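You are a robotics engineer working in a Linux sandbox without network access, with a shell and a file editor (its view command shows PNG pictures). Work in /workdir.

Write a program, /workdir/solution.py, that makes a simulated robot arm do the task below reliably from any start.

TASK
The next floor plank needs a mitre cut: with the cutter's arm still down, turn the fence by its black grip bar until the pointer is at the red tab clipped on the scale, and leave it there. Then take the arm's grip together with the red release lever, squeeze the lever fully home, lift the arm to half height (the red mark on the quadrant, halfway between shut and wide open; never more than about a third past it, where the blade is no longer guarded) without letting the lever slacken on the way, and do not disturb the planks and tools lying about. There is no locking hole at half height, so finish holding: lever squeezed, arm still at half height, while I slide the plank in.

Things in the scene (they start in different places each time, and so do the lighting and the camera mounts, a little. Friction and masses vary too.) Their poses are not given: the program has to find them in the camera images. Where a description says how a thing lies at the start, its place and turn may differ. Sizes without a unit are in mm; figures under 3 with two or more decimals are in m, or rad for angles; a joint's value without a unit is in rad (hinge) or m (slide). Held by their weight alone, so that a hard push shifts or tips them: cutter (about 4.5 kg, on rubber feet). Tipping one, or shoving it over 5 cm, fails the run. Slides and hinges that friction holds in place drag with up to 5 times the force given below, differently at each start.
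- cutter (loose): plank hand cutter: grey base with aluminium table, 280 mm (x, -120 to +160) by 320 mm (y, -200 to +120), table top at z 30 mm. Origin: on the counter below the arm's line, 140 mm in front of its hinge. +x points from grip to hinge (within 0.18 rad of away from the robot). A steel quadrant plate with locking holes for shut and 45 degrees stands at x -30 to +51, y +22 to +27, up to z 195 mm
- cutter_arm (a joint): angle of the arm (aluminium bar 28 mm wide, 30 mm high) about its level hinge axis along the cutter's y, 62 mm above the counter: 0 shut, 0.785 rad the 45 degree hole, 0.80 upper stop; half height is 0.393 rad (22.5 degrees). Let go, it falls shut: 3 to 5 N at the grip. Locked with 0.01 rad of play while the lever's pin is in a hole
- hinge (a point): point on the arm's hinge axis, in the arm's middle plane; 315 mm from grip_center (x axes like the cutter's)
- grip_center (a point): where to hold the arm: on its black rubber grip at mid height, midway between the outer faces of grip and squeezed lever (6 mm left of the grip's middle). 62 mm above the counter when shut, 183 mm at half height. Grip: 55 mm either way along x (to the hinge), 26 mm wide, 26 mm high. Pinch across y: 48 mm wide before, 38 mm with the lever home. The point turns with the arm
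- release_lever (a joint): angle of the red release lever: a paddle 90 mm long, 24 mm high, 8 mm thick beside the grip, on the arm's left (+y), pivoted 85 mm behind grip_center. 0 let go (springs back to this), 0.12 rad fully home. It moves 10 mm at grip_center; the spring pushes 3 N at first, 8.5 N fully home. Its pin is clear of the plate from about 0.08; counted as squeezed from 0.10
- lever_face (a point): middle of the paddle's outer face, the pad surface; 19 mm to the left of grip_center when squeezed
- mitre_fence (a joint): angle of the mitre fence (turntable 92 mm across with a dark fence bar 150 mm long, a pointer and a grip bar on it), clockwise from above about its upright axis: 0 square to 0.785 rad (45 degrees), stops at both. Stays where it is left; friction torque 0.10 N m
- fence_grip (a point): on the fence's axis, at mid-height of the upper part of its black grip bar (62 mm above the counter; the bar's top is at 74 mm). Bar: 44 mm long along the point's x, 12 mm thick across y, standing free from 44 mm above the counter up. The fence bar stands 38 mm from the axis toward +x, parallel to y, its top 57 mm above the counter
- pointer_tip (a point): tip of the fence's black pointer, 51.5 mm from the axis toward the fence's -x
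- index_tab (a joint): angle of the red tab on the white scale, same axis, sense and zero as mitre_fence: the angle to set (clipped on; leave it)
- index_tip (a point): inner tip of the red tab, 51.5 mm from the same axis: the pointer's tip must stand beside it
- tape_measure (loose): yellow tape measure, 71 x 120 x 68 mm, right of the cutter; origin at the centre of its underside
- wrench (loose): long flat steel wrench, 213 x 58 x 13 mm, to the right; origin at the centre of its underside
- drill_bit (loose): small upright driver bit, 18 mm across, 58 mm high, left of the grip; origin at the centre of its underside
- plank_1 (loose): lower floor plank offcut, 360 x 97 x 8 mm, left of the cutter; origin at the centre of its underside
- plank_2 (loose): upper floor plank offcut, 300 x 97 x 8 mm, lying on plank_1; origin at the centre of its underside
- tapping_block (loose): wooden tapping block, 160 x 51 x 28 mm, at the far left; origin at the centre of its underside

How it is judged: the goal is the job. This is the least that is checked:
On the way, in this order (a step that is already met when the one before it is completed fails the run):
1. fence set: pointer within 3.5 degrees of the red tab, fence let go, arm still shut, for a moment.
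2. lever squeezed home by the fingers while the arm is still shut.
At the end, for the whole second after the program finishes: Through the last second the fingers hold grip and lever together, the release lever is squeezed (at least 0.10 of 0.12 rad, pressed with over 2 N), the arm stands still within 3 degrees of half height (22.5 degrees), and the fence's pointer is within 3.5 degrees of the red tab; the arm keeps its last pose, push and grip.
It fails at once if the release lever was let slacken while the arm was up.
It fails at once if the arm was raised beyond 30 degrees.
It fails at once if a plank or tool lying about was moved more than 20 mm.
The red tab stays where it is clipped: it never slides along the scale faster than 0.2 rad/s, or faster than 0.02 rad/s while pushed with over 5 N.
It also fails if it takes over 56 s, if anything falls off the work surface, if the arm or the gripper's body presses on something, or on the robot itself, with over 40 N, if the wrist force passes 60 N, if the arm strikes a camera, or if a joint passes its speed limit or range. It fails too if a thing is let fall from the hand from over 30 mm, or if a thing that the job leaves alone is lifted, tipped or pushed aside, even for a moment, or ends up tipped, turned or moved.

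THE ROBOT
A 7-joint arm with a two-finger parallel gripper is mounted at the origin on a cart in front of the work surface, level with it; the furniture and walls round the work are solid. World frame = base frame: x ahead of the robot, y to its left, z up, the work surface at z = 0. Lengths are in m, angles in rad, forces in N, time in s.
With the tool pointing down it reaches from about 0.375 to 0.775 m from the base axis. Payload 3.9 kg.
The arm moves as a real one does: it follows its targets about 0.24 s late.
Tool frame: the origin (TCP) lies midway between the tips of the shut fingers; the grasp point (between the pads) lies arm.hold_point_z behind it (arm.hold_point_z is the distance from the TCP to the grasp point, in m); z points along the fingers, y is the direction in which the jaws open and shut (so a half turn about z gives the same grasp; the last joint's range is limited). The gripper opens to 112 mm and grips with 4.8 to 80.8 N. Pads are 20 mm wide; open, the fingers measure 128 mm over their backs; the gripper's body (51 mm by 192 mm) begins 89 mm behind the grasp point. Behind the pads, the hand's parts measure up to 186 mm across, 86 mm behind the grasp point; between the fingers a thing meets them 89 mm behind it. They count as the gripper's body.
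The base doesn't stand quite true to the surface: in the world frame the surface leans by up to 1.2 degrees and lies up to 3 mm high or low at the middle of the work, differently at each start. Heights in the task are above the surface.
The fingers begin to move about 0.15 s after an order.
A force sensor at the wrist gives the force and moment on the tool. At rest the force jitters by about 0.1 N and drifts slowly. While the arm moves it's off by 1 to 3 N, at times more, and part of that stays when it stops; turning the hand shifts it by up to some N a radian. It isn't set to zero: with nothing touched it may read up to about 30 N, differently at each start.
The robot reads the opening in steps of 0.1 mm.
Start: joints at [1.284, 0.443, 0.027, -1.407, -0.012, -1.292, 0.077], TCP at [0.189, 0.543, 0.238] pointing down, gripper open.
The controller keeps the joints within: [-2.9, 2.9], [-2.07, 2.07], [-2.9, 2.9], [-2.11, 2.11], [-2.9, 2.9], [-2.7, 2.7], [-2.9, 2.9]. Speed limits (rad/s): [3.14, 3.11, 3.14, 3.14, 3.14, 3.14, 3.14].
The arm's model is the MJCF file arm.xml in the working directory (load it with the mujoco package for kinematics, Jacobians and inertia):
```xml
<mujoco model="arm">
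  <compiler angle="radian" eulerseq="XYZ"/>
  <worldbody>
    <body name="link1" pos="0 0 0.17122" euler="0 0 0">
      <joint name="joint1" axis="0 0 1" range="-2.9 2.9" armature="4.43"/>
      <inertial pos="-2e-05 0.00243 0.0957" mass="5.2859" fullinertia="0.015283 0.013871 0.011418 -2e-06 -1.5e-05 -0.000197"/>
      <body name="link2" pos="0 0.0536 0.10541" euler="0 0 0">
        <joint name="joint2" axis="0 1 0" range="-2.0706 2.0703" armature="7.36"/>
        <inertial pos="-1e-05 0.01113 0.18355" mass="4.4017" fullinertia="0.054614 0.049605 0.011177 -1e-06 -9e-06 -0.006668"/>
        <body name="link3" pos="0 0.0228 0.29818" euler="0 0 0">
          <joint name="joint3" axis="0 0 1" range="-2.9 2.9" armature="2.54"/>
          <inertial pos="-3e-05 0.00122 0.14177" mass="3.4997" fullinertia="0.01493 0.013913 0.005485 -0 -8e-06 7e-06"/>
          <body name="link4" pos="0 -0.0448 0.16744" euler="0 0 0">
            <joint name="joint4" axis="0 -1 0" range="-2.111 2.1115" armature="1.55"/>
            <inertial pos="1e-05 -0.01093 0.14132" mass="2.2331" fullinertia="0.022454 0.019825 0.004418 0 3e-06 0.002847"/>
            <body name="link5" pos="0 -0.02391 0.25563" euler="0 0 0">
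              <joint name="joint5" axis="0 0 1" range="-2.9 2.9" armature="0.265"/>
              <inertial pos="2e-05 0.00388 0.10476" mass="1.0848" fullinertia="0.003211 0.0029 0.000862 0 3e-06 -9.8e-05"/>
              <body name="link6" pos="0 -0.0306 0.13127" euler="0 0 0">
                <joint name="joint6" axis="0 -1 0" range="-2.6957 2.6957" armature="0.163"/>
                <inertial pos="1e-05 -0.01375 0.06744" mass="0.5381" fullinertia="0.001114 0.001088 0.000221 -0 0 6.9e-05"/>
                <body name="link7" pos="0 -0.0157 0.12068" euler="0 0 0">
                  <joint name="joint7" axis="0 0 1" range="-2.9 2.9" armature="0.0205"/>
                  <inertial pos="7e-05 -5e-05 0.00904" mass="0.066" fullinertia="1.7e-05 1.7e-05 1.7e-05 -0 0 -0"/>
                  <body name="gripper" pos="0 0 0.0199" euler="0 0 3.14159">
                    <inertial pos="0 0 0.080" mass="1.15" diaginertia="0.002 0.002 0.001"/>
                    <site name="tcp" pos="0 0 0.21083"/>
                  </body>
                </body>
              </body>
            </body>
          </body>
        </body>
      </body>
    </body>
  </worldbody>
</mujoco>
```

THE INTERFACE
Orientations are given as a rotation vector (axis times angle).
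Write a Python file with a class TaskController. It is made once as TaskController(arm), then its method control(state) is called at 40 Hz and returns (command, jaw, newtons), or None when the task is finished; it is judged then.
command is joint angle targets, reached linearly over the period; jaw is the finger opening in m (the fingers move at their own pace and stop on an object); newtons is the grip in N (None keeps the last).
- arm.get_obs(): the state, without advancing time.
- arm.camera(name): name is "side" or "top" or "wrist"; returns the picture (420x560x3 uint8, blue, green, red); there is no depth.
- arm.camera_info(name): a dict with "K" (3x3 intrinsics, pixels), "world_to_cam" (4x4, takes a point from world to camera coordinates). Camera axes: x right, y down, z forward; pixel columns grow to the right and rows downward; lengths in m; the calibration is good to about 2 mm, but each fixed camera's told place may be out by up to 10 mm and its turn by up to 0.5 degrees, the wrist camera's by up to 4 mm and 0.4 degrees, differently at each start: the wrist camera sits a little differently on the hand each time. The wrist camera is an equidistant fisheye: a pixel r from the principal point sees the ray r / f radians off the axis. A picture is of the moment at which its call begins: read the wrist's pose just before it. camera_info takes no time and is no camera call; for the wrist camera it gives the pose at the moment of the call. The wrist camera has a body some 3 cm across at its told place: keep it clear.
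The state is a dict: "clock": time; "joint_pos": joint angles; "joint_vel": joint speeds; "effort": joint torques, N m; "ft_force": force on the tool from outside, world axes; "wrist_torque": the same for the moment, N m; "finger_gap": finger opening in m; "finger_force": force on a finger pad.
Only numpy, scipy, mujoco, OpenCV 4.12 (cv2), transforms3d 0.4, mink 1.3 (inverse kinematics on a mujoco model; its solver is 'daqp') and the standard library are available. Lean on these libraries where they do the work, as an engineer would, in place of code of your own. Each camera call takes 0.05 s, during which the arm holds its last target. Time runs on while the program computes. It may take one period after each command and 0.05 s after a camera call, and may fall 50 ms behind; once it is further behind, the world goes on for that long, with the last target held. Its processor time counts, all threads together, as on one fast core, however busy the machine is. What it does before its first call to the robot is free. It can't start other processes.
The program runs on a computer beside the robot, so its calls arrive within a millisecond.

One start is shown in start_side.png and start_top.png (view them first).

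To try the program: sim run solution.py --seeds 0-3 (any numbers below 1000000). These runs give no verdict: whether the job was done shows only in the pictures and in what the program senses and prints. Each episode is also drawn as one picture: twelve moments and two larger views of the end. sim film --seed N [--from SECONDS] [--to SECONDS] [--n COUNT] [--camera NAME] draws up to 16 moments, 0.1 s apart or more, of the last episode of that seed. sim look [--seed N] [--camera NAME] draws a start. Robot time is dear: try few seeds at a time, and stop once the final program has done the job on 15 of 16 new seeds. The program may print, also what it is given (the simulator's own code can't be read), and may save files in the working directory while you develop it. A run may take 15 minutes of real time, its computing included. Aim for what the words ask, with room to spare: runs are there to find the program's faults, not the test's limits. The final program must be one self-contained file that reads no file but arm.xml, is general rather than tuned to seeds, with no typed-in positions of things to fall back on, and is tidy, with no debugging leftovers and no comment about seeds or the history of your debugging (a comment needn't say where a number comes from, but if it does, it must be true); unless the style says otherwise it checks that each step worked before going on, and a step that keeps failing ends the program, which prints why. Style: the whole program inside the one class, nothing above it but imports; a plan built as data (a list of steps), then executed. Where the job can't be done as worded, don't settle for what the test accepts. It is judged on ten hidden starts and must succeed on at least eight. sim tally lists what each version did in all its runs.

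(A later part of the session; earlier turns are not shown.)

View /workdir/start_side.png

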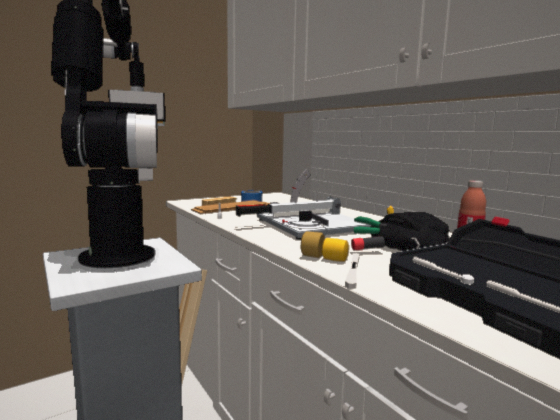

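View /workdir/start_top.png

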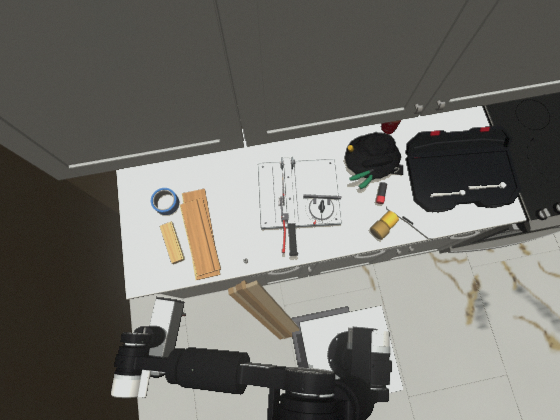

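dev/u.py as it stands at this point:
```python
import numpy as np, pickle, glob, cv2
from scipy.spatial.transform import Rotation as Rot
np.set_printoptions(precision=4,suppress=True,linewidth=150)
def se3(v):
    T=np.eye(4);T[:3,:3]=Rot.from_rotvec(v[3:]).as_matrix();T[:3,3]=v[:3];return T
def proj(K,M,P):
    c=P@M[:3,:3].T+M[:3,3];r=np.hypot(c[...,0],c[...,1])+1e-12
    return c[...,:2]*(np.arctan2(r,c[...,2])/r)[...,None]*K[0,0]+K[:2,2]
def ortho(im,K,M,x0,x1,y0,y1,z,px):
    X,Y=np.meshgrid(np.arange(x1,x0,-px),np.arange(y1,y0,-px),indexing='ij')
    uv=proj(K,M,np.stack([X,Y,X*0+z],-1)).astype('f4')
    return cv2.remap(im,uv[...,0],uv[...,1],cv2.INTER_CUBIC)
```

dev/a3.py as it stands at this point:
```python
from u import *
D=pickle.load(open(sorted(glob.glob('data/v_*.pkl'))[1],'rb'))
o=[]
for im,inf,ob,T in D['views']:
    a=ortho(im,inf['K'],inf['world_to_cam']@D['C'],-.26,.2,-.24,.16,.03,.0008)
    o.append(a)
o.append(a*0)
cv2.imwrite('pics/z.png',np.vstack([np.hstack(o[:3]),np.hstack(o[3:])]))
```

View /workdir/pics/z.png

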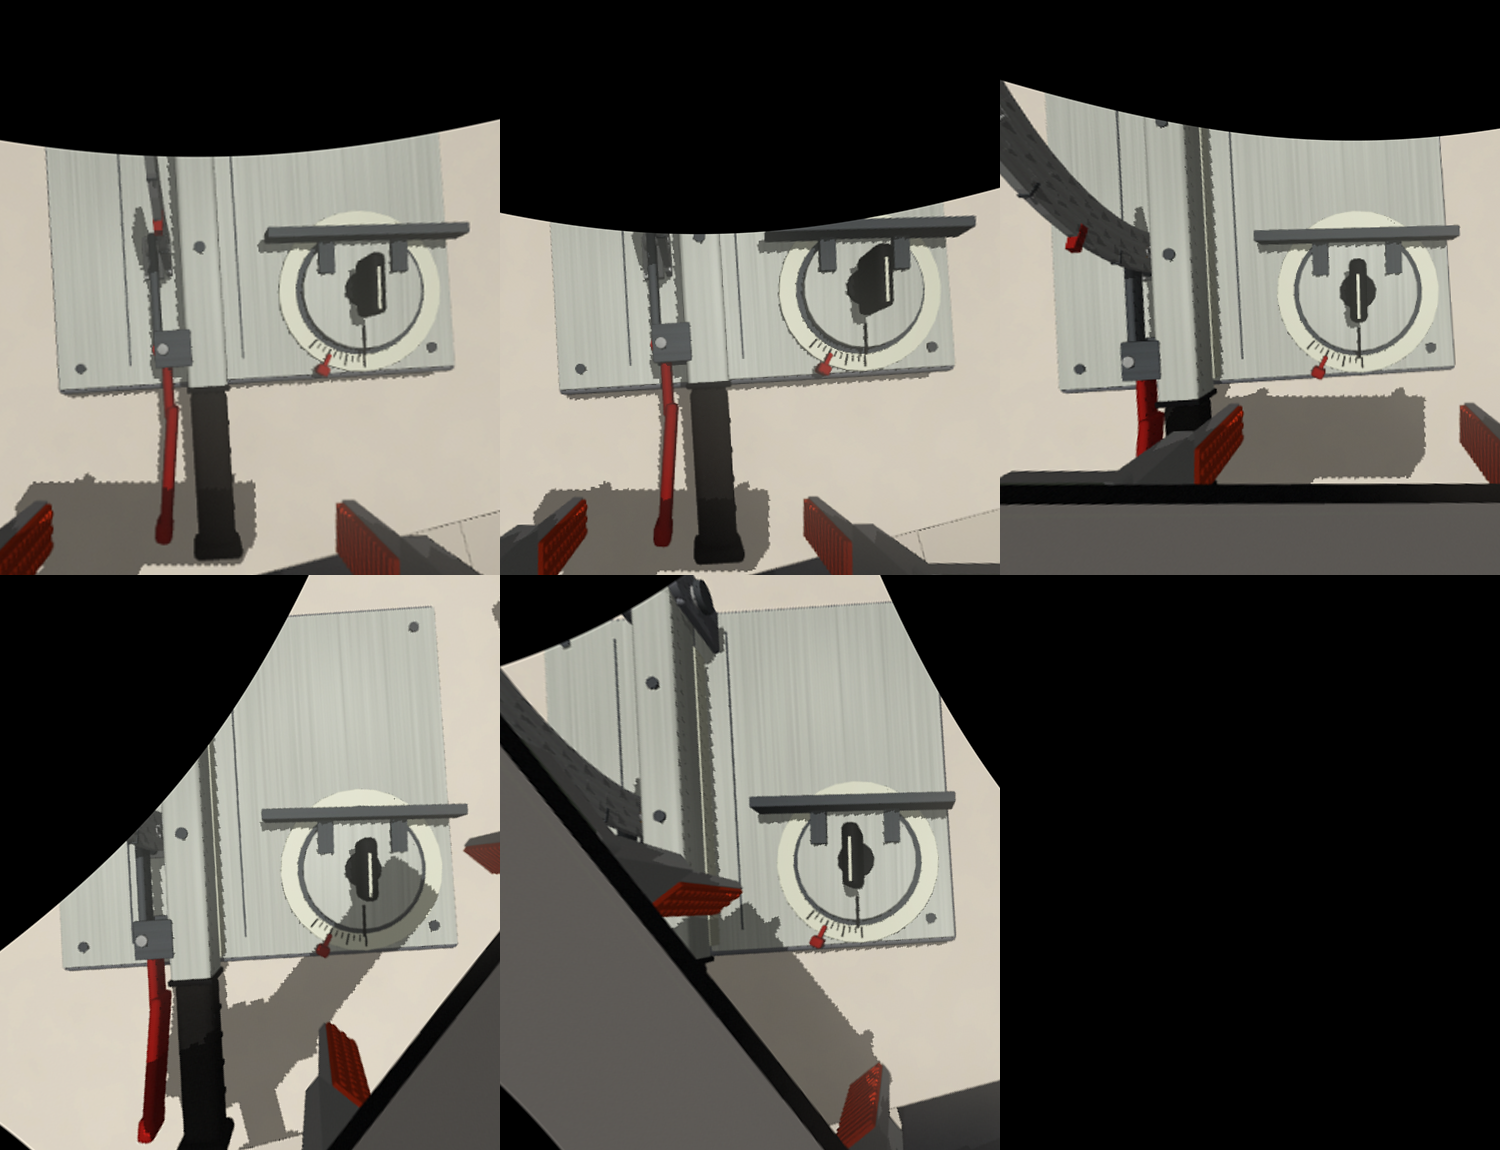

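```bash
cd /workdir; cat > dev/a4.py <<'E'
from u import *
from scipy.optimize import least_squares
L0=np.array([[-.1,.1,.0305],[-.1,-.18,.0305],[.14,-.18,.0305],[-.02,0,.078],[.07,0,.078],[-.05,-.125,.038]])
def patch(im,K,M,p,h,px):
    a=np.arange(-h,h+1)*px;X,Y=np.meshgrid(a,a)
    uv=proj(K,M,np.stack([X+p[0],Y+p[1],X*0+p[2]],-1)).astype('f4')
    return cv2.remap(im,uv[...,0],uv[...,1],cv2.INTER_LINEAR,borderMode=cv2.BORDER_REPLICATE)
def find(im,K,M,p,ring,rng):
    px=.0005; h=int((.05 if ring else .0085)/px); a=np.arange(-h,h+1)*px; r=np.hypot(*np.meshgrid(a,a))
    n=int(rng/px)
    g=np.log(patch(im,K,M,p,h+n,px).mean(2,dtype='f4')+8)
    if ring:
        t=np.exp(-((r-.0445)/.0015)**2); g=cv2.morphologyEx(g,cv2.MORPH_BLACKHAT,cv2.getStructuringElement(2,(17,17))).clip(0,.6)
    else: t=np.clip((r-.0045)/.001,-1,1)
    s=cv2.matchTemplate(g,t.astype('f4'),cv2.TM_CCOEFF_NORMED)
    s=cv2.resize(s,(8*n+1+3,8*n+1+3),interpolation=cv2.INTER_CUBIC)
    _,v,_,(i,j)=cv2.minMaxLoc(s)
    return p+[((i-1.5)/4-n)*px,((j-1.5)/4-n)*px,0],v
for f in sorted(glob.glob('data/v_*.pkl')):
    D=pickle.load(open(f,'rb'));C=D['C'];x=np.zeros(12+18);
    def Ms(x): return [se3(x[6:12])@v[1]['world_to_cam']@C@se3(x[:6]) for v in D['views']]
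    K=D['views'][0][1]['K']
    for it,rng in enumerate((.025,.006,.004)):
        obs=[];L=L0+x[12:].reshape(6,3)
        for k,M in enumerate(Ms(x)):
            for j,p in enumerate(L):
                uv=proj(K,M,p)
                if not(8<uv[0]<552 and 8<uv[1]<235):continue
                if j==5 and k<2: continue
                q,v=find(D['views'][k][0],K,M,p,j==5,rng)
                if v>(.3 if j==5 else .75):obs.append((k,j,proj(K,M,q),v))
        sig=np.full((6,3),1e-4 if it==0 else .01);sig[:3]=1e-5
        sg=np.r_[.1,.1,.003,.015,.015,.3,[.003]*3,[.005]*3,sig.ravel()]
        def res(x):
            M=Ms(x);L=L0+x[12:].reshape(6,3)
            return np.r_[np.concatenate([(proj(K,M[k],L[j])-uv)/.4 for k,j,uv,_ in obs]),x/sg]
        r=least_squares(res,x,loss='soft_l1',x_scale=sg);x=r.x
    for o,e in zip(obs,res(x)[:2*len(obs)].reshape(-1,2)):print(o[:2],round(o[3],2),e*.4)
    print(x[:6],x[6:12]);print(L0+x[12:].reshape(6,3)); print(np.sqrt(np.diag(np.linalg.inv(r.jac.T@r.jac)))[:12])
    o=[]
    for k,M in enumerate(Ms(x)):
        o.append(ortho(D['views'][k][0],K,M,-.13,.02,-.2,-.05,.036,.0003))
    o.append(ortho(D['views'][0][0],K,Ms(x)[0],-.25,-.1,-.075,.075,.075,.0003))
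    o=[a[:500,:500] for a in o]
    cv2.imwrite('pics/z%s.png'%sorted(glob.glob('data/v_*.pkl')).index(f),np.vstack([np.hstack(o[:3]),np.hstack(o[3:])]))
E
python dev/a4.py
```

View /workdir/pics/z0.png

```text
(0, 0) 0.97 [-0.1374  0.1149]
(0, 1) 0.96 [0.0742 0.1536]
(0, 3) 0.97 [-0.1554  0.013 ]
(1, 0) 0.97 [-0.0129 -0.001 ]
(1, 1) 0.96 [-0.0126  0.0846]
(1, 3) 0.97 [ 0.0154 -0.1682]
(2, 0) 0.97 [ 0.2235 -0.0307]
(2, 1) 0.95 [ 0.1547 -0.1606]
(2, 3) 0.97 [ 0.08   -0.0494]
(2, 4) 0.97 [-0.008  -0.0266]
(3, 0) 0.97 [ 0.0042 -0.1456]
(3, 2) 0.97 [-0.0048 -0.0229]
(3, 3) 0.97 [-0.1199  0.1465]
(4, 1) 0.94 [-0.0612  0.0759]
(4, 4) 0.97 [0.0295 0.0109]
(4, 5) 0.31 [-0.0072  0.0002]
[-0.0055  0.0069  0.0022  0.0127  0.0034  0.0368] [ 0.0007  0.0023 -0.0016  0.     -0.0026 -0.0012]
[[-0.1     0.1     0.0305]
 [-0.1    -0.18    0.0305]
 [ 0.14   -0.18    0.0305]
 [-0.0202 -0.0001  0.0782]
 [ 0.0692 -0.0009  0.08  ]
 [-0.0547 -0.1284  0.0374]]
[0.0003 0.0003 0.0028 0.006  0.0042 0.0017 0.0007 0.001  0.0027 0.0026 0.0026 0.0017]
(0, 0) 0.97 [-0.0393  0.2185]
(0, 1) 0.97 [-0.1701 -0.0318]
(0, 3) 0.97 [ 0.0098 -0.004 ]
(1, 0) 0.97 [-0.0193 -0.0364]
(1, 1) 0.97 [ 0.0417 -0.0199]
(2, 0) 0.98 [0.1422 0.0442]
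(2, 1) 0.97 [-0.0181 -0.0736]
(2, 3) 0.97 [ 0.0245 -0.0047]
(3, 0) 0.98 [-0.0522 -0.144 ]
(3, 2) 0.98 [0.0872 0.1095]
(3, 3) 0.97 [-0.0239 -0.0194]
(3, 5) 0.31 [0.0081 0.0022]
(4, 1) 0.96 [ 0.0233 -0.02  ]
(4, 4) 0.97 [ 0.0003 -0.0003]
[ 0.0121 -0.0017 -0.0005 -0.0048  0.0162  0.0621] [-0.0035  0.001   0.0007 -0.0007 -0.0003 -0.0005]
[[-0.1     0.1     0.0305]
 [-0.1    -0.18    0.0305]
 [ 0.14   -0.18    0.0305]
 [-0.02    0.      0.0782]
 [ 0.07    0.0002  0.0781]
 [-0.0536 -0.119   0.0374]]
[0.0003 0.0003 0.0022 0.0062 0.0043 0.0018 0.0009 0.001  0.0022 0.0027 0.0029 0.0018]
```

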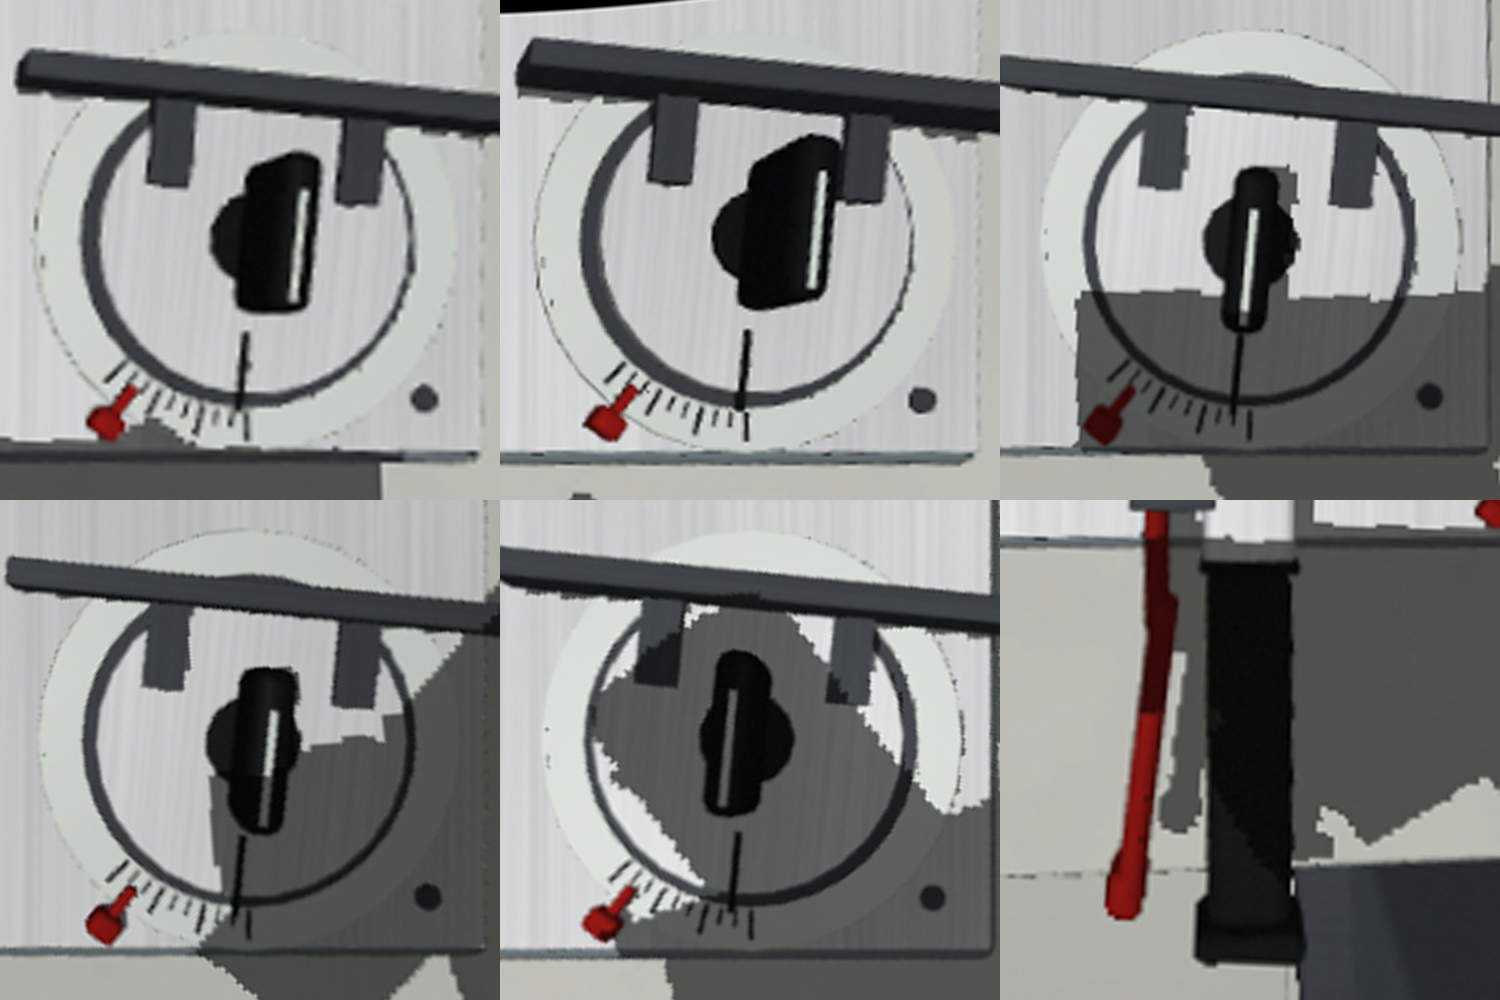

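```bash
cd /workdir; cat >> dev/a4.py <<'E'
    ang=np.radians(np.arange(-10,55,.2))
    def polar(k,r,z,c=(-.052,-.125)):
        R,A=np.meshgrid(r,ang,indexing='ij')
        uv=proj(K,Ms(x)[k],np.stack([c[0]-R*np.cos(A),c[1]+R*np.sin(A),R*0+z],-1)).astype('f4')
        return cv2.remap(D['views'][k][0].astype('f4'),uv[...,0],uv[...,1],cv2.INTER_LINEAR)
    def peak(p):
        w=np.clip(p-.5*p.max(),0,None)*(abs(ang-ang[p.argmax()])<.1);return np.degrees(w@ang/w.sum())
    def ptr(k,r,z):
        g=np.log(polar(k,r,z).mean(2)+8);b=cv2.morphologyEx(g,cv2.MORPH_BLACKHAT,np.ones((1,41)));p=b.mean(0);return peak(p),p.max()
    def tab(k,r,z):
        o=polar(k,r,z);p=((o[...,2]-o[...,:2].max(2))/(o[...,2]+10)).clip(0).mean(0);return peak(p),p.max()
    for z in (.034,.036,.038,.040,.042): print('ptr',z,np.array([ptr(k,np.arange(.031,.043,.001),z)[0] for k in range(5)]),np.array([ptr(k,np.arange(.031,.043,.001),z)[1] for k in range(5)]))
    for z in (.030,.032,.034,.036,.038,.04): print('tab',z,np.array([tab(k,np.arange(.053,.060,.001),z)[0] for k in range(5)]),np.array([tab(k,np.arange(.053,.060,.001),z)[1] for k in range(5)]))
    for z in (.030,.034,.038,.042): print('head',z,np.array([tab(k,np.arange(.065,.071,.001),z)[0] for k in range(5)]))
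    for k in (2,3,4):
        g=np.log(polar(k,np.arange(.054,.057,.001),.031).mean(2)+8);p=cv2.morphologyEx(g,cv2.MORPH_BLACKHAT,np.ones((1,21))).mean(0)
        from scipy.signal import find_peaks
        print('ticks',np.degrees(ang[find_peaks(p,.2,distance=10)[0]]))
E
python dev/a4.py | grep -E "ptr|tab|head|ticks"
```

View /workdir/pics/z1.png

```text
ptr 0.034 [2.3976 0.9906 5.7446 4.3199 7.3578] [1.6312 1.904  1.6014 1.4989 1.5032]
ptr 0.036 [3.4623 2.4182 5.7765 4.8125 6.9121] [1.581  1.9255 1.602  1.497  1.5229]
ptr 0.038 [4.5283 3.8344 5.8121 5.2799 6.467 ] [1.5364 1.9106 1.5991 1.5045 1.5277]
ptr 0.04 [5.5923 5.2509 5.8478 5.7484 6.0314] [1.4971 1.9206 1.5998 1.4954 1.5251]
ptr 0.042 [6.6588 6.6609 5.8893 6.2155 5.5875] [1.4616 1.9518 1.5882 1.4989 1.5214]
tab 0.03 [37.0729 36.8699 38.5164 37.4937 39.3992] [0.4308 0.5439 0.1451 0.2099 0.1529]
tab 0.032 [37.5374 37.3814 38.5678 37.8353 39.1554] [0.4077 0.4864 0.2027 0.2493 0.2112]
tab 0.034 [38.0002 37.8947 38.655  38.1544 38.9143] [0.3855 0.4428 0.2467 0.2937 0.2623]
tab 0.036 [38.462  38.3862 38.7224 38.4606 38.6603] [0.3582 0.3886 0.3065 0.3294 0.3194]
tab 0.038 [38.9073 38.8647 38.8315 38.7846 38.4096] [0.3344 0.3412 0.3525 0.3711 0.3693]
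tab 0.04 [39.3644 39.3688 38.9061 39.121  38.1512] [0.3074 0.2911 0.4067 0.4174 0.43  ]
head 0.03 [36.9823 36.7713 38.317  37.5647 39.4147]
head 0.034 [37.7732 37.6187 38.4582 38.212  38.8004]
head 0.038 [38.5728 38.5031 38.6872 38.7952 38.3289]
head 0.042 [39.4115 39.4376 38.8913 39.3343 37.9978]
ticks [-0.   5.4 10.2 15.2 20.2 25.2 30.2 35.2 40.  45. ]
ticks [-0.2  4.6 14.6 19.8 24.6 29.6 34.6 39.2 44.6]
ticks [ 0.4  5.6 10.6 15.6 20.6 25.4 30.6 35.6 40.6 45.6]
ptr 0.034 [-1.4397 -2.5603  2.2351  0.7431  3.6492] [0.9305 1.0247 1.1183 0.8504 1.0992]
ptr 0.036 [-0.3395 -1.0902  2.2556  1.2057  3.2464] [0.9375 1.049  1.1153 0.8566 1.1016]
ptr 0.038 [0.7496 0.3612 2.274  1.6557 2.8441] [0.9468 1.0551 1.1172 0.8632 1.1071]
ptr 0.04 [1.846  1.8126 2.2901 2.1152 2.4425] [0.9617 1.0602 1.12   0.8625 1.1063]
ptr 0.042 [2.9304 3.2625 2.3097 2.5737 2.0403] [0.9623 1.0724 1.1203 0.8628 1.1045]
tab 0.03 [27.8266 27.4997 29.7328 28.8089 30.9177] [0.3506 0.4444 0.2178 0.1792 0.2543]
tab 0.032 [28.305  28.0554 29.7081 29.0213 30.5821] [0.3294 0.4037 0.2521 0.1997 0.2797]
tab 0.034 [28.7781 28.6483 29.7146 29.2821 30.2215] [0.3119 0.366  0.2798 0.2173 0.3069]
tab 0.036 [29.251  29.191  29.69   29.5664 29.8699] [0.2916 0.3241 0.3136 0.2384 0.3287]
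tab 0.038 [29.7286 29.7594 29.6812 29.8002 29.5246] [0.2671 0.286  0.3512 0.259  0.3497]
tab 0.04 [30.1987 30.3033 29.6928 30.037  29.1768] [0.2454 0.2429 0.3798 0.2768 0.3731]
head 0.03 [27.5313 26.8735 29.7003 28.8896 30.8121]
head 0.034 [28.364  28.0348 29.5989 29.4082 30.1952]
head 0.038 [29.2133 29.0882 29.5811 29.8482 29.6512]
head 0.042 [30.0755 30.1994 29.5878 30.2746 29.1042]
ticks [-0.   5.4 10.  15.2 20.4 25.2 30.  35.2 40.2 45.2]
ticks [-0.4  4.6  9.6 14.6 19.8 24.8 29.4 35.  39.6 45. ]
ticks [ 0.6  5.6 10.8 15.6 20.6 25.8 30.6 35.6 40.8 45.8]
```

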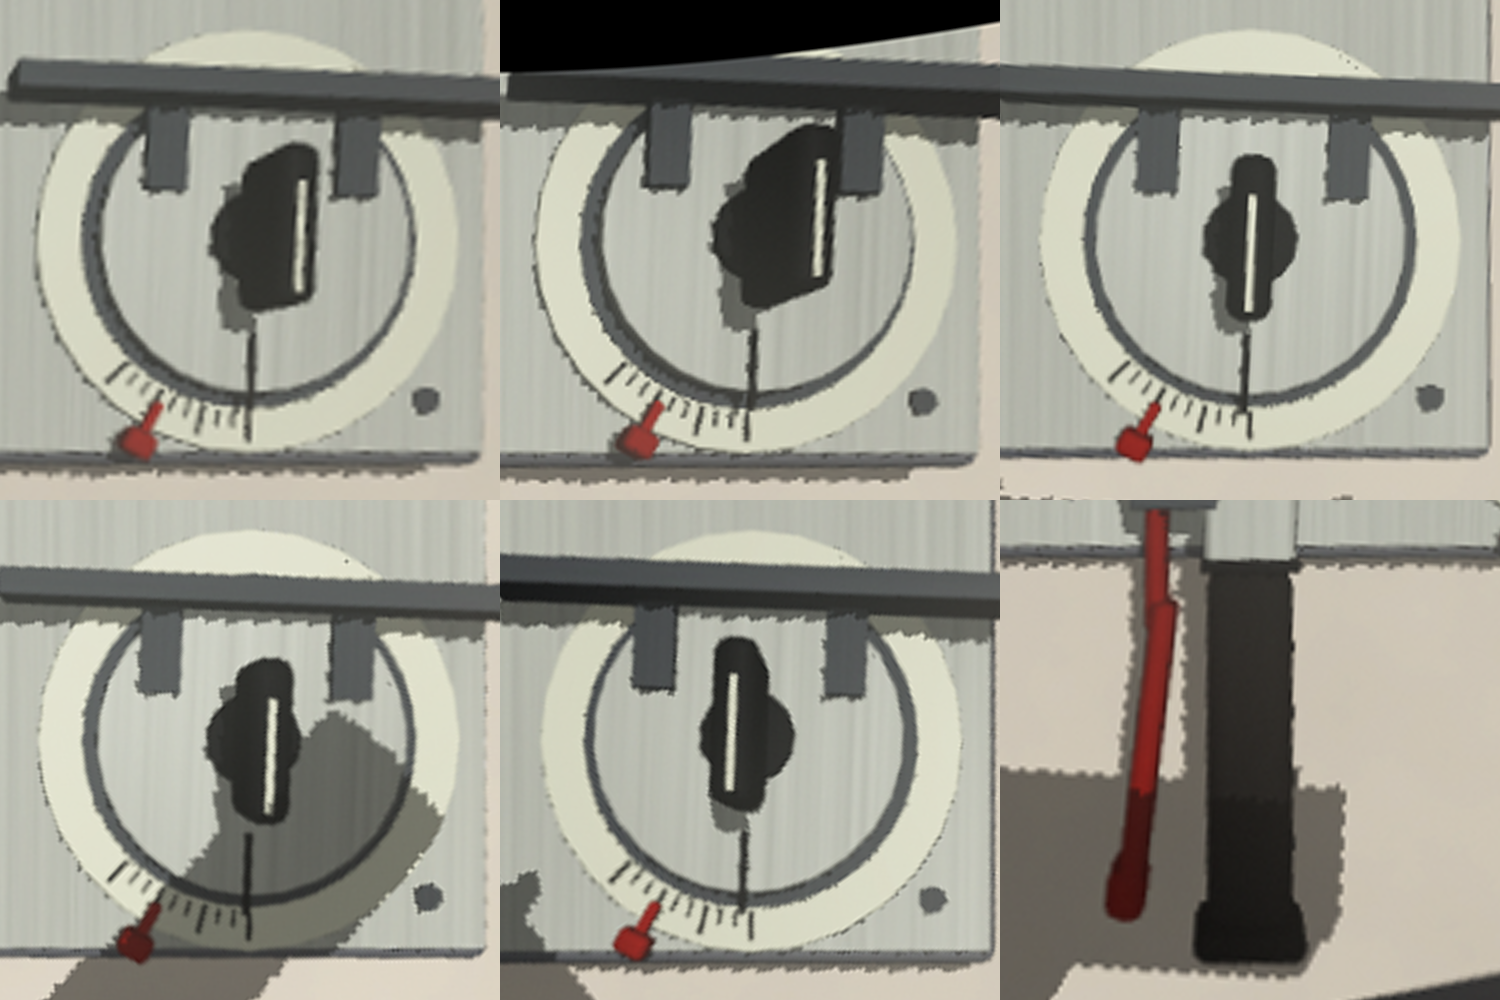

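```bash
cd /workdir; cat > solution.py <<'E'
import cv2
import mink
import mujoco
import numpy as np
from scipy.optimize import least_squares
from scipy.spatial.transform import Rotation, Slerp


class TaskController:
    """Sets a plank cutter's mitre fence, then lifts its arm to half height and holds it.

    The top camera finds the cutter roughly. Wrist pictures of its screw heads then give
    its exact pose and the error of the wrist camera's mount. Every hand pose is a pose
    of the grasp point in the cutter's frame. Units are m, rad, N and s.
    """

    class StepFailed(Exception):
        """A step's check did not pass; the message says why."""

    PERIOD = 0.025
    SETTLE_TIME = 0.55

    # The cutter's build, in its own frame.
    SCREWS = np.array([[-0.10, 0.10, 0.0305], [-0.10, -0.18, 0.0305], [0.14, -0.18, 0.0305],
                       [-0.02, 0.0, 0.078], [0.07, 0.0, 0.078]])
    SCREW_RADIUS = 0.0045
    FENCE_GRIP = np.array([-0.052, -0.125, 0.062])
    FENCE_BAR_WIDTH = 0.012
    POINTER_HEIGHT, POINTER_RADII = 0.041, (0.031, 0.043)
    TAB_HEIGHT, TAB_RADII = 0.0375, (0.053, 0.060)
    HINGE = np.array([0.140, 0.0, 0.062])
    GRIP_CENTER = np.array([-0.175, 0.006, 0.062])
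    SQUEEZED_WIDTH = 0.038
    HALF_HEIGHT = np.radians(22.5)

    # Viewpoints of the hand: (position, yaw, pitch).
    SURVEY_VIEWS = [((-0.15, -0.03, 0.23), 0.0, 0.0),
                    ((-0.05, -0.10, 0.22), 0.0, -0.3),
                    ((-0.08, -0.14, 0.15), 0.9, 0.0)]
    DIAL_VIEW = ((-0.10, -0.125, 0.14), 0.0, 0.0)
    CLEAR_IMAGE_ROWS = 235      # below this row the hand is in the wrist picture

    HOVER = np.array([0.0, 0.0, 0.055])
    FENCE_OPENING, FENCE_FORCE = 0.036, 70.0
    LEVER_OPENING, LEVER_FORCE = 0.076, 45.0
    FENCE_TOLERANCE = np.radians(1.2)
    LIFT_TOLERANCE = np.radians(1.0)
    WIDTH_TOLERANCE = 0.0015
    CONTACT_LIMIT = 15.0
    WRIST_MAX_X = 0.61          # keeps the wrist clear of the wall cabinet

    def __init__(self, arm):
        self.arm = arm
        self.model = mujoco.MjModel.from_xml_path("arm.xml")
        self.data = mujoco.MjData(self.model)
        self.configuration = mink.Configuration(self.model)
        self.tcp_task = mink.FrameTask("tcp", "site", 1.0, 0.3, lm_damping=1e-3)
        self.elbow_task = mink.PostureTask(self.model, cost=[0, 0, 0.02, 0, 0, 0, 0])
        self.elbow_task.set_target(np.zeros(7))
        self.limits = [mink.ConfigurationLimit(self.model, min_distance_from_limits=0.03)]
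        self.tcp_to_grasp = self.transform((0, 0, -arm.hold_point_z))

        self.state = arm.get_obs()
        self.joints = np.array(self.state["joint_pos"])
        self.jaw, self.newtons = self.state["finger_gap"], self.LEVER_FORCE

        self.rough_cutter = None        # cutter pose by the top camera
        self.cutter = None              # best estimate of the cutter pose
        self.correction = np.zeros(12)  # to the rough pose, then to the camera mount
        self.sightings = []             # (told camera pose, screw, pixel)
        self.fence_angle = self.tab_angle = None
        self.lean = 0.0                 # pitch of the hand against the cutter's arm

        # (name, action, tries)
        self.plan = [
            ("find the cutter", self.find_cutter, 3),
            ("survey the cutter", self.survey_cutter, 2),
            ("read the scale", self.read_scale, 2),
            ("set the fence", self.set_fence, 3),
            ("squeeze the lever", self.squeeze_lever, 2),
            ("lift the arm", self.lift_arm, 1),
            ("hold at half height", self.hold_arm, 1),
        ]
        self.runner = self.execute()

    # ------------------------------------------------------------------ execution

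    def control(self, state):
        self.state = state
        try:
            next(self.runner)
        except StopIteration:
            return None
        return self.joints, self.jaw, self.newtons

    def execute(self):
        """Runs the plan. Actions are generators that yield once per control period."""
        for name, action, tries in self.plan:
            for attempt in range(1, tries + 1):
                try:
                    yield from action()
                    break
                except self.StepFailed as reason:
                    print(f"{name}: try {attempt} of {tries} failed: {reason}")
                    yield from self.wait(0.3)
            else:
                print(f"Stopped: could not {name}.")
                return
        print("Done: fence at the tab, lever squeezed, arm held at half height.")

    def require(self, condition, reason):
        if not condition:
            raise self.StepFailed(reason)

    # ------------------------------------------------------------------ steps

    def find_cutter(self):
        self.rough_cutter = self.cutter = self.match_cutter_from_above()
        yield

    def survey_cutter(self):
        self.sightings = []
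        for view in self.SURVEY_VIEWS:
            yield from self.look_from(view)
        seen = len({screw for _, screw, _ in self.sightings})
        self.require(seen >= 4, f"only {seen} of the cutter's screws were seen")

    def read_scale(self):
        picture = yield from self.look_from(self.DIAL_VIEW)
        self.fence_angle, self.tab_angle = self.measure_dial(picture)
        print(f"pointer at {np.degrees(self.fence_angle):.1f} deg, "
              f"tab at {np.degrees(self.tab_angle):.1f} deg")

    def set_fence(self):
        if self.fence_angle is None:
            yield from self.read_scale()
        if abs(self.fence_angle - self.tab_angle) > self.FENCE_TOLERANCE:
            yield from self.turn_fence()
            yield from self.read_scale()
        miss = self.fence_angle - self.tab_angle
        self.require(abs(miss) <= self.FENCE_TOLERANCE,
                     f"the pointer is {np.degrees(miss):.1f} deg off the tab")

    def turn_fence(self):
        start, goal = self.fence_angle, self.tab_angle
        self.fence_angle = None
        self.jaw = self.FENCE_OPENING
        yield from self.move_to(self.hand(self.FENCE_GRIP + self.HOVER, -start))
        try:
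            yield from self.move_to(self.hand(self.FENCE_GRIP, -start), speed=0.06, guarded=True)
            yield from self.move_jaws(0.0, self.FENCE_FORCE)
            self.require_width(self.FENCE_BAR_WIDTH, "the fence's grip bar")
            yield from self.move_to(self.hand(self.FENCE_GRIP, -goal), turn_rate=0.35, guarded=True)
        except self.StepFailed:
            yield from self.let_go(self.FENCE_OPENING)
            raise
        yield from self.let_go(self.FENCE_OPENING)

    def squeeze_lever(self):
        self.lean = self.choose_lean()
        self.jaw = self.LEVER_OPENING
        yield from self.move_to(self.hand(self.GRIP_CENTER + self.HOVER, 0.0, self.lean))
        try:
            yield from self.move_to(self.hand_on_arm(0.0), speed=0.06, guarded=True)
            yield from self.move_jaws(0.0, self.LEVER_FORCE)
            self.require_squeezed()
        except self.StepFailed:
            yield from self.let_go(self.LEVER_OPENING)
            raise

    def lift_arm(self):
        yield from self.follow(lambda s: self.hand_on_arm(s * self.HALF_HEIGHT), 4.0, guarded=True)
        self.require_squeezed()

    def hold_arm(self):
        yield from self.wait(1.0)
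        self.require_squeezed()
        offset = (np.linalg.inv(self.cutter) @ self.grasp_pose(self.state["joint_pos"]))[:3, 3] - self.HINGE
        angle = np.arctan2(offset[2], -offset[0])
        print(f"arm at {np.degrees(angle):.1f} deg, fingers {1000 * self.state['finger_gap']:.1f} mm apart")
        self.require(abs(angle - self.HALF_HEIGHT) < self.LIFT_TOLERANCE, "the arm is not at half height")

    def require_width(self, width, thing):
        gap = self.state["finger_gap"]
        self.require(abs(gap - width) < self.WIDTH_TOLERANCE,
                     f"the fingers are {1000 * gap:.1f} mm apart, not {1000 * width:.0f} as on {thing}")

    def require_squeezed(self):
        self.require_width(self.SQUEEZED_WIDTH, "grip and squeezed lever")
        self.require(self.state["finger_force"] > 0.5 * self.LEVER_FORCE, "the fingers press too lightly")

    # ------------------------------------------------------------------ poses

    @staticmethod
    def transform(position, rotation=None):
        pose = np.eye(4)
        pose[:3, 3] = position
        if rotation is not None:
            pose[:3, :3] = rotation.as_matrix()
        return pose

    def hand(self, position, yaw=0.0, pitch=0.0):
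        """World pose of the downward hand; a positive pitch leans the wrist toward the hinge."""
        return self.cutter @ self.transform(position, Rotation.from_euler("ZYX", [yaw, pitch, np.pi]))

    def hand_on_arm(self, angle):
        position = self.HINGE + Rotation.from_euler("y", angle).apply(self.GRIP_CENTER - self.HINGE)
        return self.hand(position, 0.0, self.lean + angle)

    def choose_lean(self):
        """Leans the wrist as far from the cabinet as the robot's inner reach allows."""
        for self.lean in np.arange(-0.2, 0.3, 0.04):
            poses = [self.hand_on_arm(0.0), self.hand_on_arm(self.HALF_HEIGHT)]
            solutions = [self.solve_joints(pose, self.joints) for pose in poses]
            if all(self.is_usable(q, pose) and abs(q[3]) < self.model.jnt_range[3, 1] - 0.08
                   for q, pose in zip(solutions, poses)):
                return self.lean
        raise self.StepFailed("no lean of the hand reaches both ends of the lift")

    def grasp_pose(self, joints):
        self.data.qpos[:] = joints
        mujoco.mj_kinematics(self.model, self.data)
        tcp = self.data.site("tcp")
        return self.transform(tcp.xpos, Rotation.from_matrix(tcp.xmat.reshape(3, 3))) @ self.tcp_to_grasp

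    def solve_joints(self, pose, guess):
        self.configuration.update(guess)
        self.tcp_task.set_target(mink.SE3.from_matrix(pose @ np.linalg.inv(self.tcp_to_grasp)))
        for _ in range(40):
            step = mink.solve_ik(self.configuration, [self.tcp_task, self.elbow_task], 1.0, "daqp",
                                 damping=1e-6, limits=self.limits)
            size = np.abs(step).max()
            self.configuration.integrate_inplace(step / max(1.0, size / 0.3), 1.0)
            if size < 1e-4:
                break
        return self.configuration.q

    def is_usable(self, joints, pose):
        """True if the joints reach the pose with the wrist clear of the cabinet."""
        miss = np.linalg.norm(self.grasp_pose(joints)[:3, 3] - pose[:3, 3])
        return miss < 0.001 and self.data.body("link6").xpos[0] < self.WRIST_MAX_X

    # ------------------------------------------------------------------ motion

    def wait(self, duration):
        for _ in range(round(duration / self.PERIOD)):
            yield

    def move_to(self, goal, speed=0.22, turn_rate=0.9, guarded=False):
        """Moves the grasp point along a straight line at the given mean speeds."""
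        start = self.grasp_pose(self.joints)
        ends = Rotation.from_matrix([start[:3, :3], goal[:3, :3]])
        turn, shift = Slerp([0, 1], ends), goal[:3, 3] - start[:3, 3]
        duration = max(0.7, np.linalg.norm(shift) / speed, (ends[0].inv() * ends[1]).magnitude() / turn_rate)
        yield from self.follow(lambda s: self.transform(start[:3, 3] + s * shift, turn(s)), duration, guarded)

    def follow(self, path, duration, guarded=False):
        """Follows path(0..1) smoothly and settles; if guarded, stops at an unexpected force."""
        self.require(self.is_usable(self.solve_joints(path(1.0), self.joints), path(1.0)),
                     "the goal is out of reach or too near the cabinet")
        rest_force = np.array(self.state["ft_force"])
        for time in np.arange(self.PERIOD, duration + self.SETTLE_TIME, self.PERIOD):
            force = np.linalg.norm(self.state["ft_force"] - rest_force)
            if guarded and force > self.CONTACT_LIMIT:
                self.joints = np.array(self.state["joint_pos"])
                raise self.StepFailed(f"the hand met a force of {force:.0f} N")
            progress = 0.5 - 0.5 * np.cos(np.pi * min(time / duration, 1.0))
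            self.joints = self.solve_joints(path(progress), self.joints)
            yield

    def move_jaws(self, opening, newtons):
        """Orders an opening and waits until the fingers have come to rest."""
        self.jaw, self.newtons = opening, newtons
        yield from self.wait(0.25)
        for _ in range(15):
            gap = self.state["finger_gap"]
            yield from self.wait(0.2)
            if abs(self.state["finger_gap"] - gap) < 0.00015:
                return

    def let_go(self, opening):
        """Opens the fingers and rises clear."""
        yield from self.move_jaws(opening, self.newtons)
        above = self.transform(self.cutter[:3, :3] @ self.HOVER) @ self.grasp_pose(self.joints)
        yield from self.move_to(above)

    # ------------------------------------------------------------------ vision

    def match_cutter_from_above(self):
        """Rough cutter pose: matches its black grips and red lever in a plan view of the reach."""
        info, image = self.arm.camera_info("top"), self.arm.camera("top")
        cell = 0.003
        xs, ys = np.meshgrid(np.arange(0.15, 0.90, cell), np.arange(-0.55, 0.65, cell))
        points = np.stack([xs, ys, np.full_like(xs, 0.07), np.ones_like(xs)], axis=-1)
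        rays = points @ (info["K"] @ info["world_to_cam"][:3]).T
        plan_view = self.sample(image, rays[..., :2] / rays[..., 2:])
        dark = np.clip((110 - plan_view.max(axis=2)) / 50, 0, 1)
        red = np.clip(4 * self.redness(plan_view) - 1.2, 0, 1)

        offsets = np.stack(np.meshgrid(*[np.arange(-62, 63) * cell] * 2), axis=-1)
        candidates = []
        for yaw in np.arange(-0.8, 0.8, 0.035):
            turn = Rotation.from_euler("z", yaw)
            x, y = np.moveaxis(offsets @ turn.as_matrix()[:2, :2] + self.GRIP_CENTER[:2], -1, 0)

            def patch(x0, x1, y0, y1):
                inside = (x > x0) & (x < x1) & (y > y0) & (y < y1)
                return np.float32(inside / inside.sum())

            grip = patch(-0.230, -0.120, -0.013, 0.013)
            beside_grip = patch(-0.230, -0.130, -0.036, -0.018) + patch(-0.112, -0.090, -0.012, 0.012)
            fence_grip = patch(-0.072, -0.032, -0.132, -0.118)
            lever = patch(-0.220, -0.105, 0.025, 0.035)
            score = (cv2.filter2D(dark, -1, grip - 0.5 * beside_grip + 0.5 * fence_grip)
                     + cv2.filter2D(red, -1, lever))
            best = np.unravel_index(score.argmax(), score.shape)
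            origin = np.array([xs[best], ys[best], self.GRIP_CENTER[2]]) - turn.apply(self.GRIP_CENTER)
            candidates.append((score[best], self.transform(origin, turn)))
        score, pose = max(candidates, key=lambda candidate: candidate[0])
        self.require(score > 1.0, f"nothing in the top picture looks like the cutter (score {score:.2f})")
        return pose

    def look_from(self, view):
        """Takes a wrist picture from the view and refines the cutter's pose with it."""
        yield from self.move_to(self.hand(*view))
        picture = self.arm.camera_info("wrist"), self.arm.camera("wrist")
        earlier = self.sightings
        for reach in (0.008 if earlier else 0.025, 0.004):
            found = self.find_screws(picture, reach)
            self.require(len(found) >= 2, "fewer than two of the cutter's screws are in the picture")
            self.fit_cutter(earlier + found)
        self.sightings = earlier + found
        return picture

    def find_screws(self, picture, reach):
        """Looks for each dark screw head within reach of where it is expected."""
        info, image = picture
        cell, half_template, half_search = 0.0004, 20, round(reach / 0.0004)
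        steps = np.arange(-half_template - half_search, half_template + half_search + 1) * cell
        grid = np.stack([*np.meshgrid(steps, steps), np.zeros((len(steps),) * 2)], axis=-1)
        radius = np.linalg.norm(grid[half_search:-half_search, half_search:-half_search], axis=-1)
        template = np.float32(np.clip((self.SCREW_RADIUS - radius) / 0.001, -1, 1))
        found = []
        for index, screw in enumerate(self.SCREWS):
            column, row = self.project(info, screw, self.correction)
            if not (10 < column < image.shape[1] - 10 and 10 < row < self.CLEAR_IMAGE_ROWS):
                continue
            area = self.sample(image, self.project(info, screw + grid, self.correction))
            match = cv2.matchTemplate(self.dark_marks(area, (33, 33)), template, cv2.TM_CCOEFF_NORMED)
            _, score, _, (i, j) = cv2.minMaxLoc(match)
            if score > 0.8:
                centre = screw + grid[j + half_template, i + half_template]
                found.append((info, index, self.project(info, centre, self.correction)))
        return found

    def fit_cutter(self, sightings):
        """Fits the cutter's pose and the camera mount's error to the sighted screws."""
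        spread = np.array([0.05, 0.05, 0.003, 0.015, 0.015, 0.2] + [0.003] * 3 + [0.005] * 3)
        pixel_noise = 0.3

        def misses(correction):
            return np.array([self.project(info, self.SCREWS[screw], correction) - pixel
                             for info, screw, pixel in sightings])

        fit = least_squares(lambda c: np.append(misses(c) / pixel_noise, c / spread), self.correction,
                            x_scale=spread, loss="soft_l1", ftol=1e-4, max_nfev=25)
        error = np.median(np.linalg.norm(misses(fit.x), axis=1))
        self.require(error < 0.8, f"the screws miss the cutter's model by {error:.1f} pixels")
        self.correction = fit.x
        self.cutter = self.rough_cutter @ self.small_motion(fit.x[:6])

    def measure_dial(self, picture):
        """Angles of the pointer and of the red tab, from unrolled rings about the fence's axis."""
        info, image = picture
        angles = np.radians(np.arange(-10, 55, 0.2))

        def ring(radii, height):
            r = np.linspace(*radii, 12)[:, None]
            x, y = self.FENCE_GRIP[0] - r * np.cos(angles), self.FENCE_GRIP[1] + r * np.sin(angles)
            points = np.stack([x, y, np.full_like(x, height)], axis=-1)
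            return self.sample(image, self.project(info, points, self.correction))

        def peak(values, least, thing):
            profile = np.median(values, axis=0)
            self.require(profile.max() > least, f"the {thing} cannot be seen")
            near = np.abs(angles - angles[profile.argmax()]) < 0.1
            return np.average(angles, weights=near * np.clip(profile - 0.5 * profile.max(), 0, None))

        return (peak(self.dark_marks(ring(self.POINTER_RADII, self.POINTER_HEIGHT), (1, 41)), 0.3, "pointer"),
                peak(self.redness(ring(self.TAB_RADII, self.TAB_HEIGHT)), 0.12, "red tab"))

    def small_motion(self, vector):
        return self.transform(vector[:3], Rotation.from_rotvec(vector[3:]))

    def project(self, info, points, correction):
        """Pixels of cutter-frame points in the fisheye wrist camera."""
        to_camera = (self.small_motion(correction[6:]) @ info["world_to_cam"]
                     @ self.rough_cutter @ self.small_motion(correction[:6]))
        rays = points @ to_camera[:3, :3].T + to_camera[:3, 3]
        across = np.linalg.norm(rays[..., :2], axis=-1, keepdims=True) + 1e-12
        return rays[..., :2] / across * np.arctan2(across, rays[..., 2:]) * info["K"][0, 0] + info["K"][:2, 2]

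    @staticmethod
    def sample(image, pixels):
        return cv2.remap(np.float32(image), np.float32(pixels), None, cv2.INTER_LINEAR,
                         borderMode=cv2.BORDER_REPLICATE)

    @staticmethod
    def redness(image):
        return (image[..., 2] - image[..., :2].max(axis=2)) / (image[..., 2] + 20)

    @staticmethod
    def dark_marks(image, size):
        """Contrast of dark marks smaller than size (rows, columns), in light and shadow alike."""
        return cv2.morphologyEx(np.log(image.mean(axis=2) + 8), cv2.MORPH_BLACKHAT, np.ones(size, np.uint8))
E
cat > dev/wrap.txt <<'E'


import pickle, time
_Base = TaskController
class _Arm:
    def __init__(s, arm): s.a=arm; s.pics=[]; s.hold_point_z=arm.hold_point_z
    def get_obs(s): return s.a.get_obs()
    def camera_info(s,n): return s.a.camera_info(n)
    def camera(s,n):
        o=s.a.get_obs(); i=s.a.camera_info(n); im=s.a.camera(n); s.pics.append((n,i,im,o)); return im
class TaskController(_Base):
    def __init__(s, arm):
        super().__init__(_Arm(arm)); s.log=[]; s.marks=[]
        s.plan=[(n,s.mk(n,a),t) for n,a,t in s.plan]
    def mk(s,n,a):
        def f():
            s.marks.append((n,s.state['clock'],s.correction.copy()))
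            if n=='lift the arm':
                s.arm.camera('side'); s.arm.camera('wrist'); yield
            yield from a()
        return f
    def control(s,st):
        r=super().control(st)
        s.log.append((dict(st),s.joints.copy(),s.jaw))
        if r is None:
            for n in ('side','wrist','top'): s.arm.camera(n)
            np.set_printoptions(precision=4,suppress=True,linewidth=150)
            print('corr',s.correction,'lean',s.lean,'n',len(s.sightings), 'C',s.cutter[:3,3],np.arctan2(s.cutter[1,0],s.cutter[0,0]))
            pickle.dump(dict(log=s.log,pics=s.arm.pics,marks=s.marks,C=s.cutter,R=s.rough_cutter,corr=s.correction,lean=s.lean,sight=s.sightings),open('/workdir/data/r_%d.pkl'%(time.time()*1000),'wb'))
        return r
E
cat solution.py dev/wrap.txt > dev/t.py; sim run dev/t.py --seeds 0-1
```

```text
seed 0: ran (26.96 s, 0.28 s of it while the program computed)
  peaks (forces smoothed over 0.04 s; joint_speed as a share of its limit): {'wrist_N': 18.66, 'joint_speed': 0.49}
  printed:
    pointer at 5.6 deg, tab at 38.6 deg
    pointer at 38.4 deg, tab at 38.6 deg
    arm at 21.9 deg, fingers 36.7 mm apart
    Done: fence at the tab, lever squeezed, arm held at half height.
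    corr [-0.0024  0.0024  0.0023  0.0101  0.0041  0.024   0.0008  0.0029 -0.0013  0.0014 -0.0044  0.0004] lean -0.12 n 17 C [0.601  0.2152 0.0023] -0.04098140977154246
seed 1: ran (22.13 s, 0.23 s of it while the program computed)
  peaks (forces smoothed over 0.04 s; joint_speed as a share of its limit): {'wrist_N': 14.73, 'joint_speed': 0.49}
  printed:
    pointer at 2.3 deg, tab at 29.7 deg
    pointer at 29.2 deg, tab at 29.8 deg
    lift the arm: try 1 of 1 failed: the hand met a force of 16 N
    Stopped: could not lift the arm.
    corr [ 0.0109 -0.0111 -0.0022 -0.008   0.0169  0.0096 -0.0027  0.0013 -0.0009 -0.0004 -0.0032  0.0014] lean -0.2 n 17 C [ 0.6465  0.1395 -0.0022] -0.19544285133210756
seed 0 drawn, picture: /workdir/pics/film_8_0.png
seed 1 drawn, picture: /workdir/pics/film_8_1.png
2 run
```

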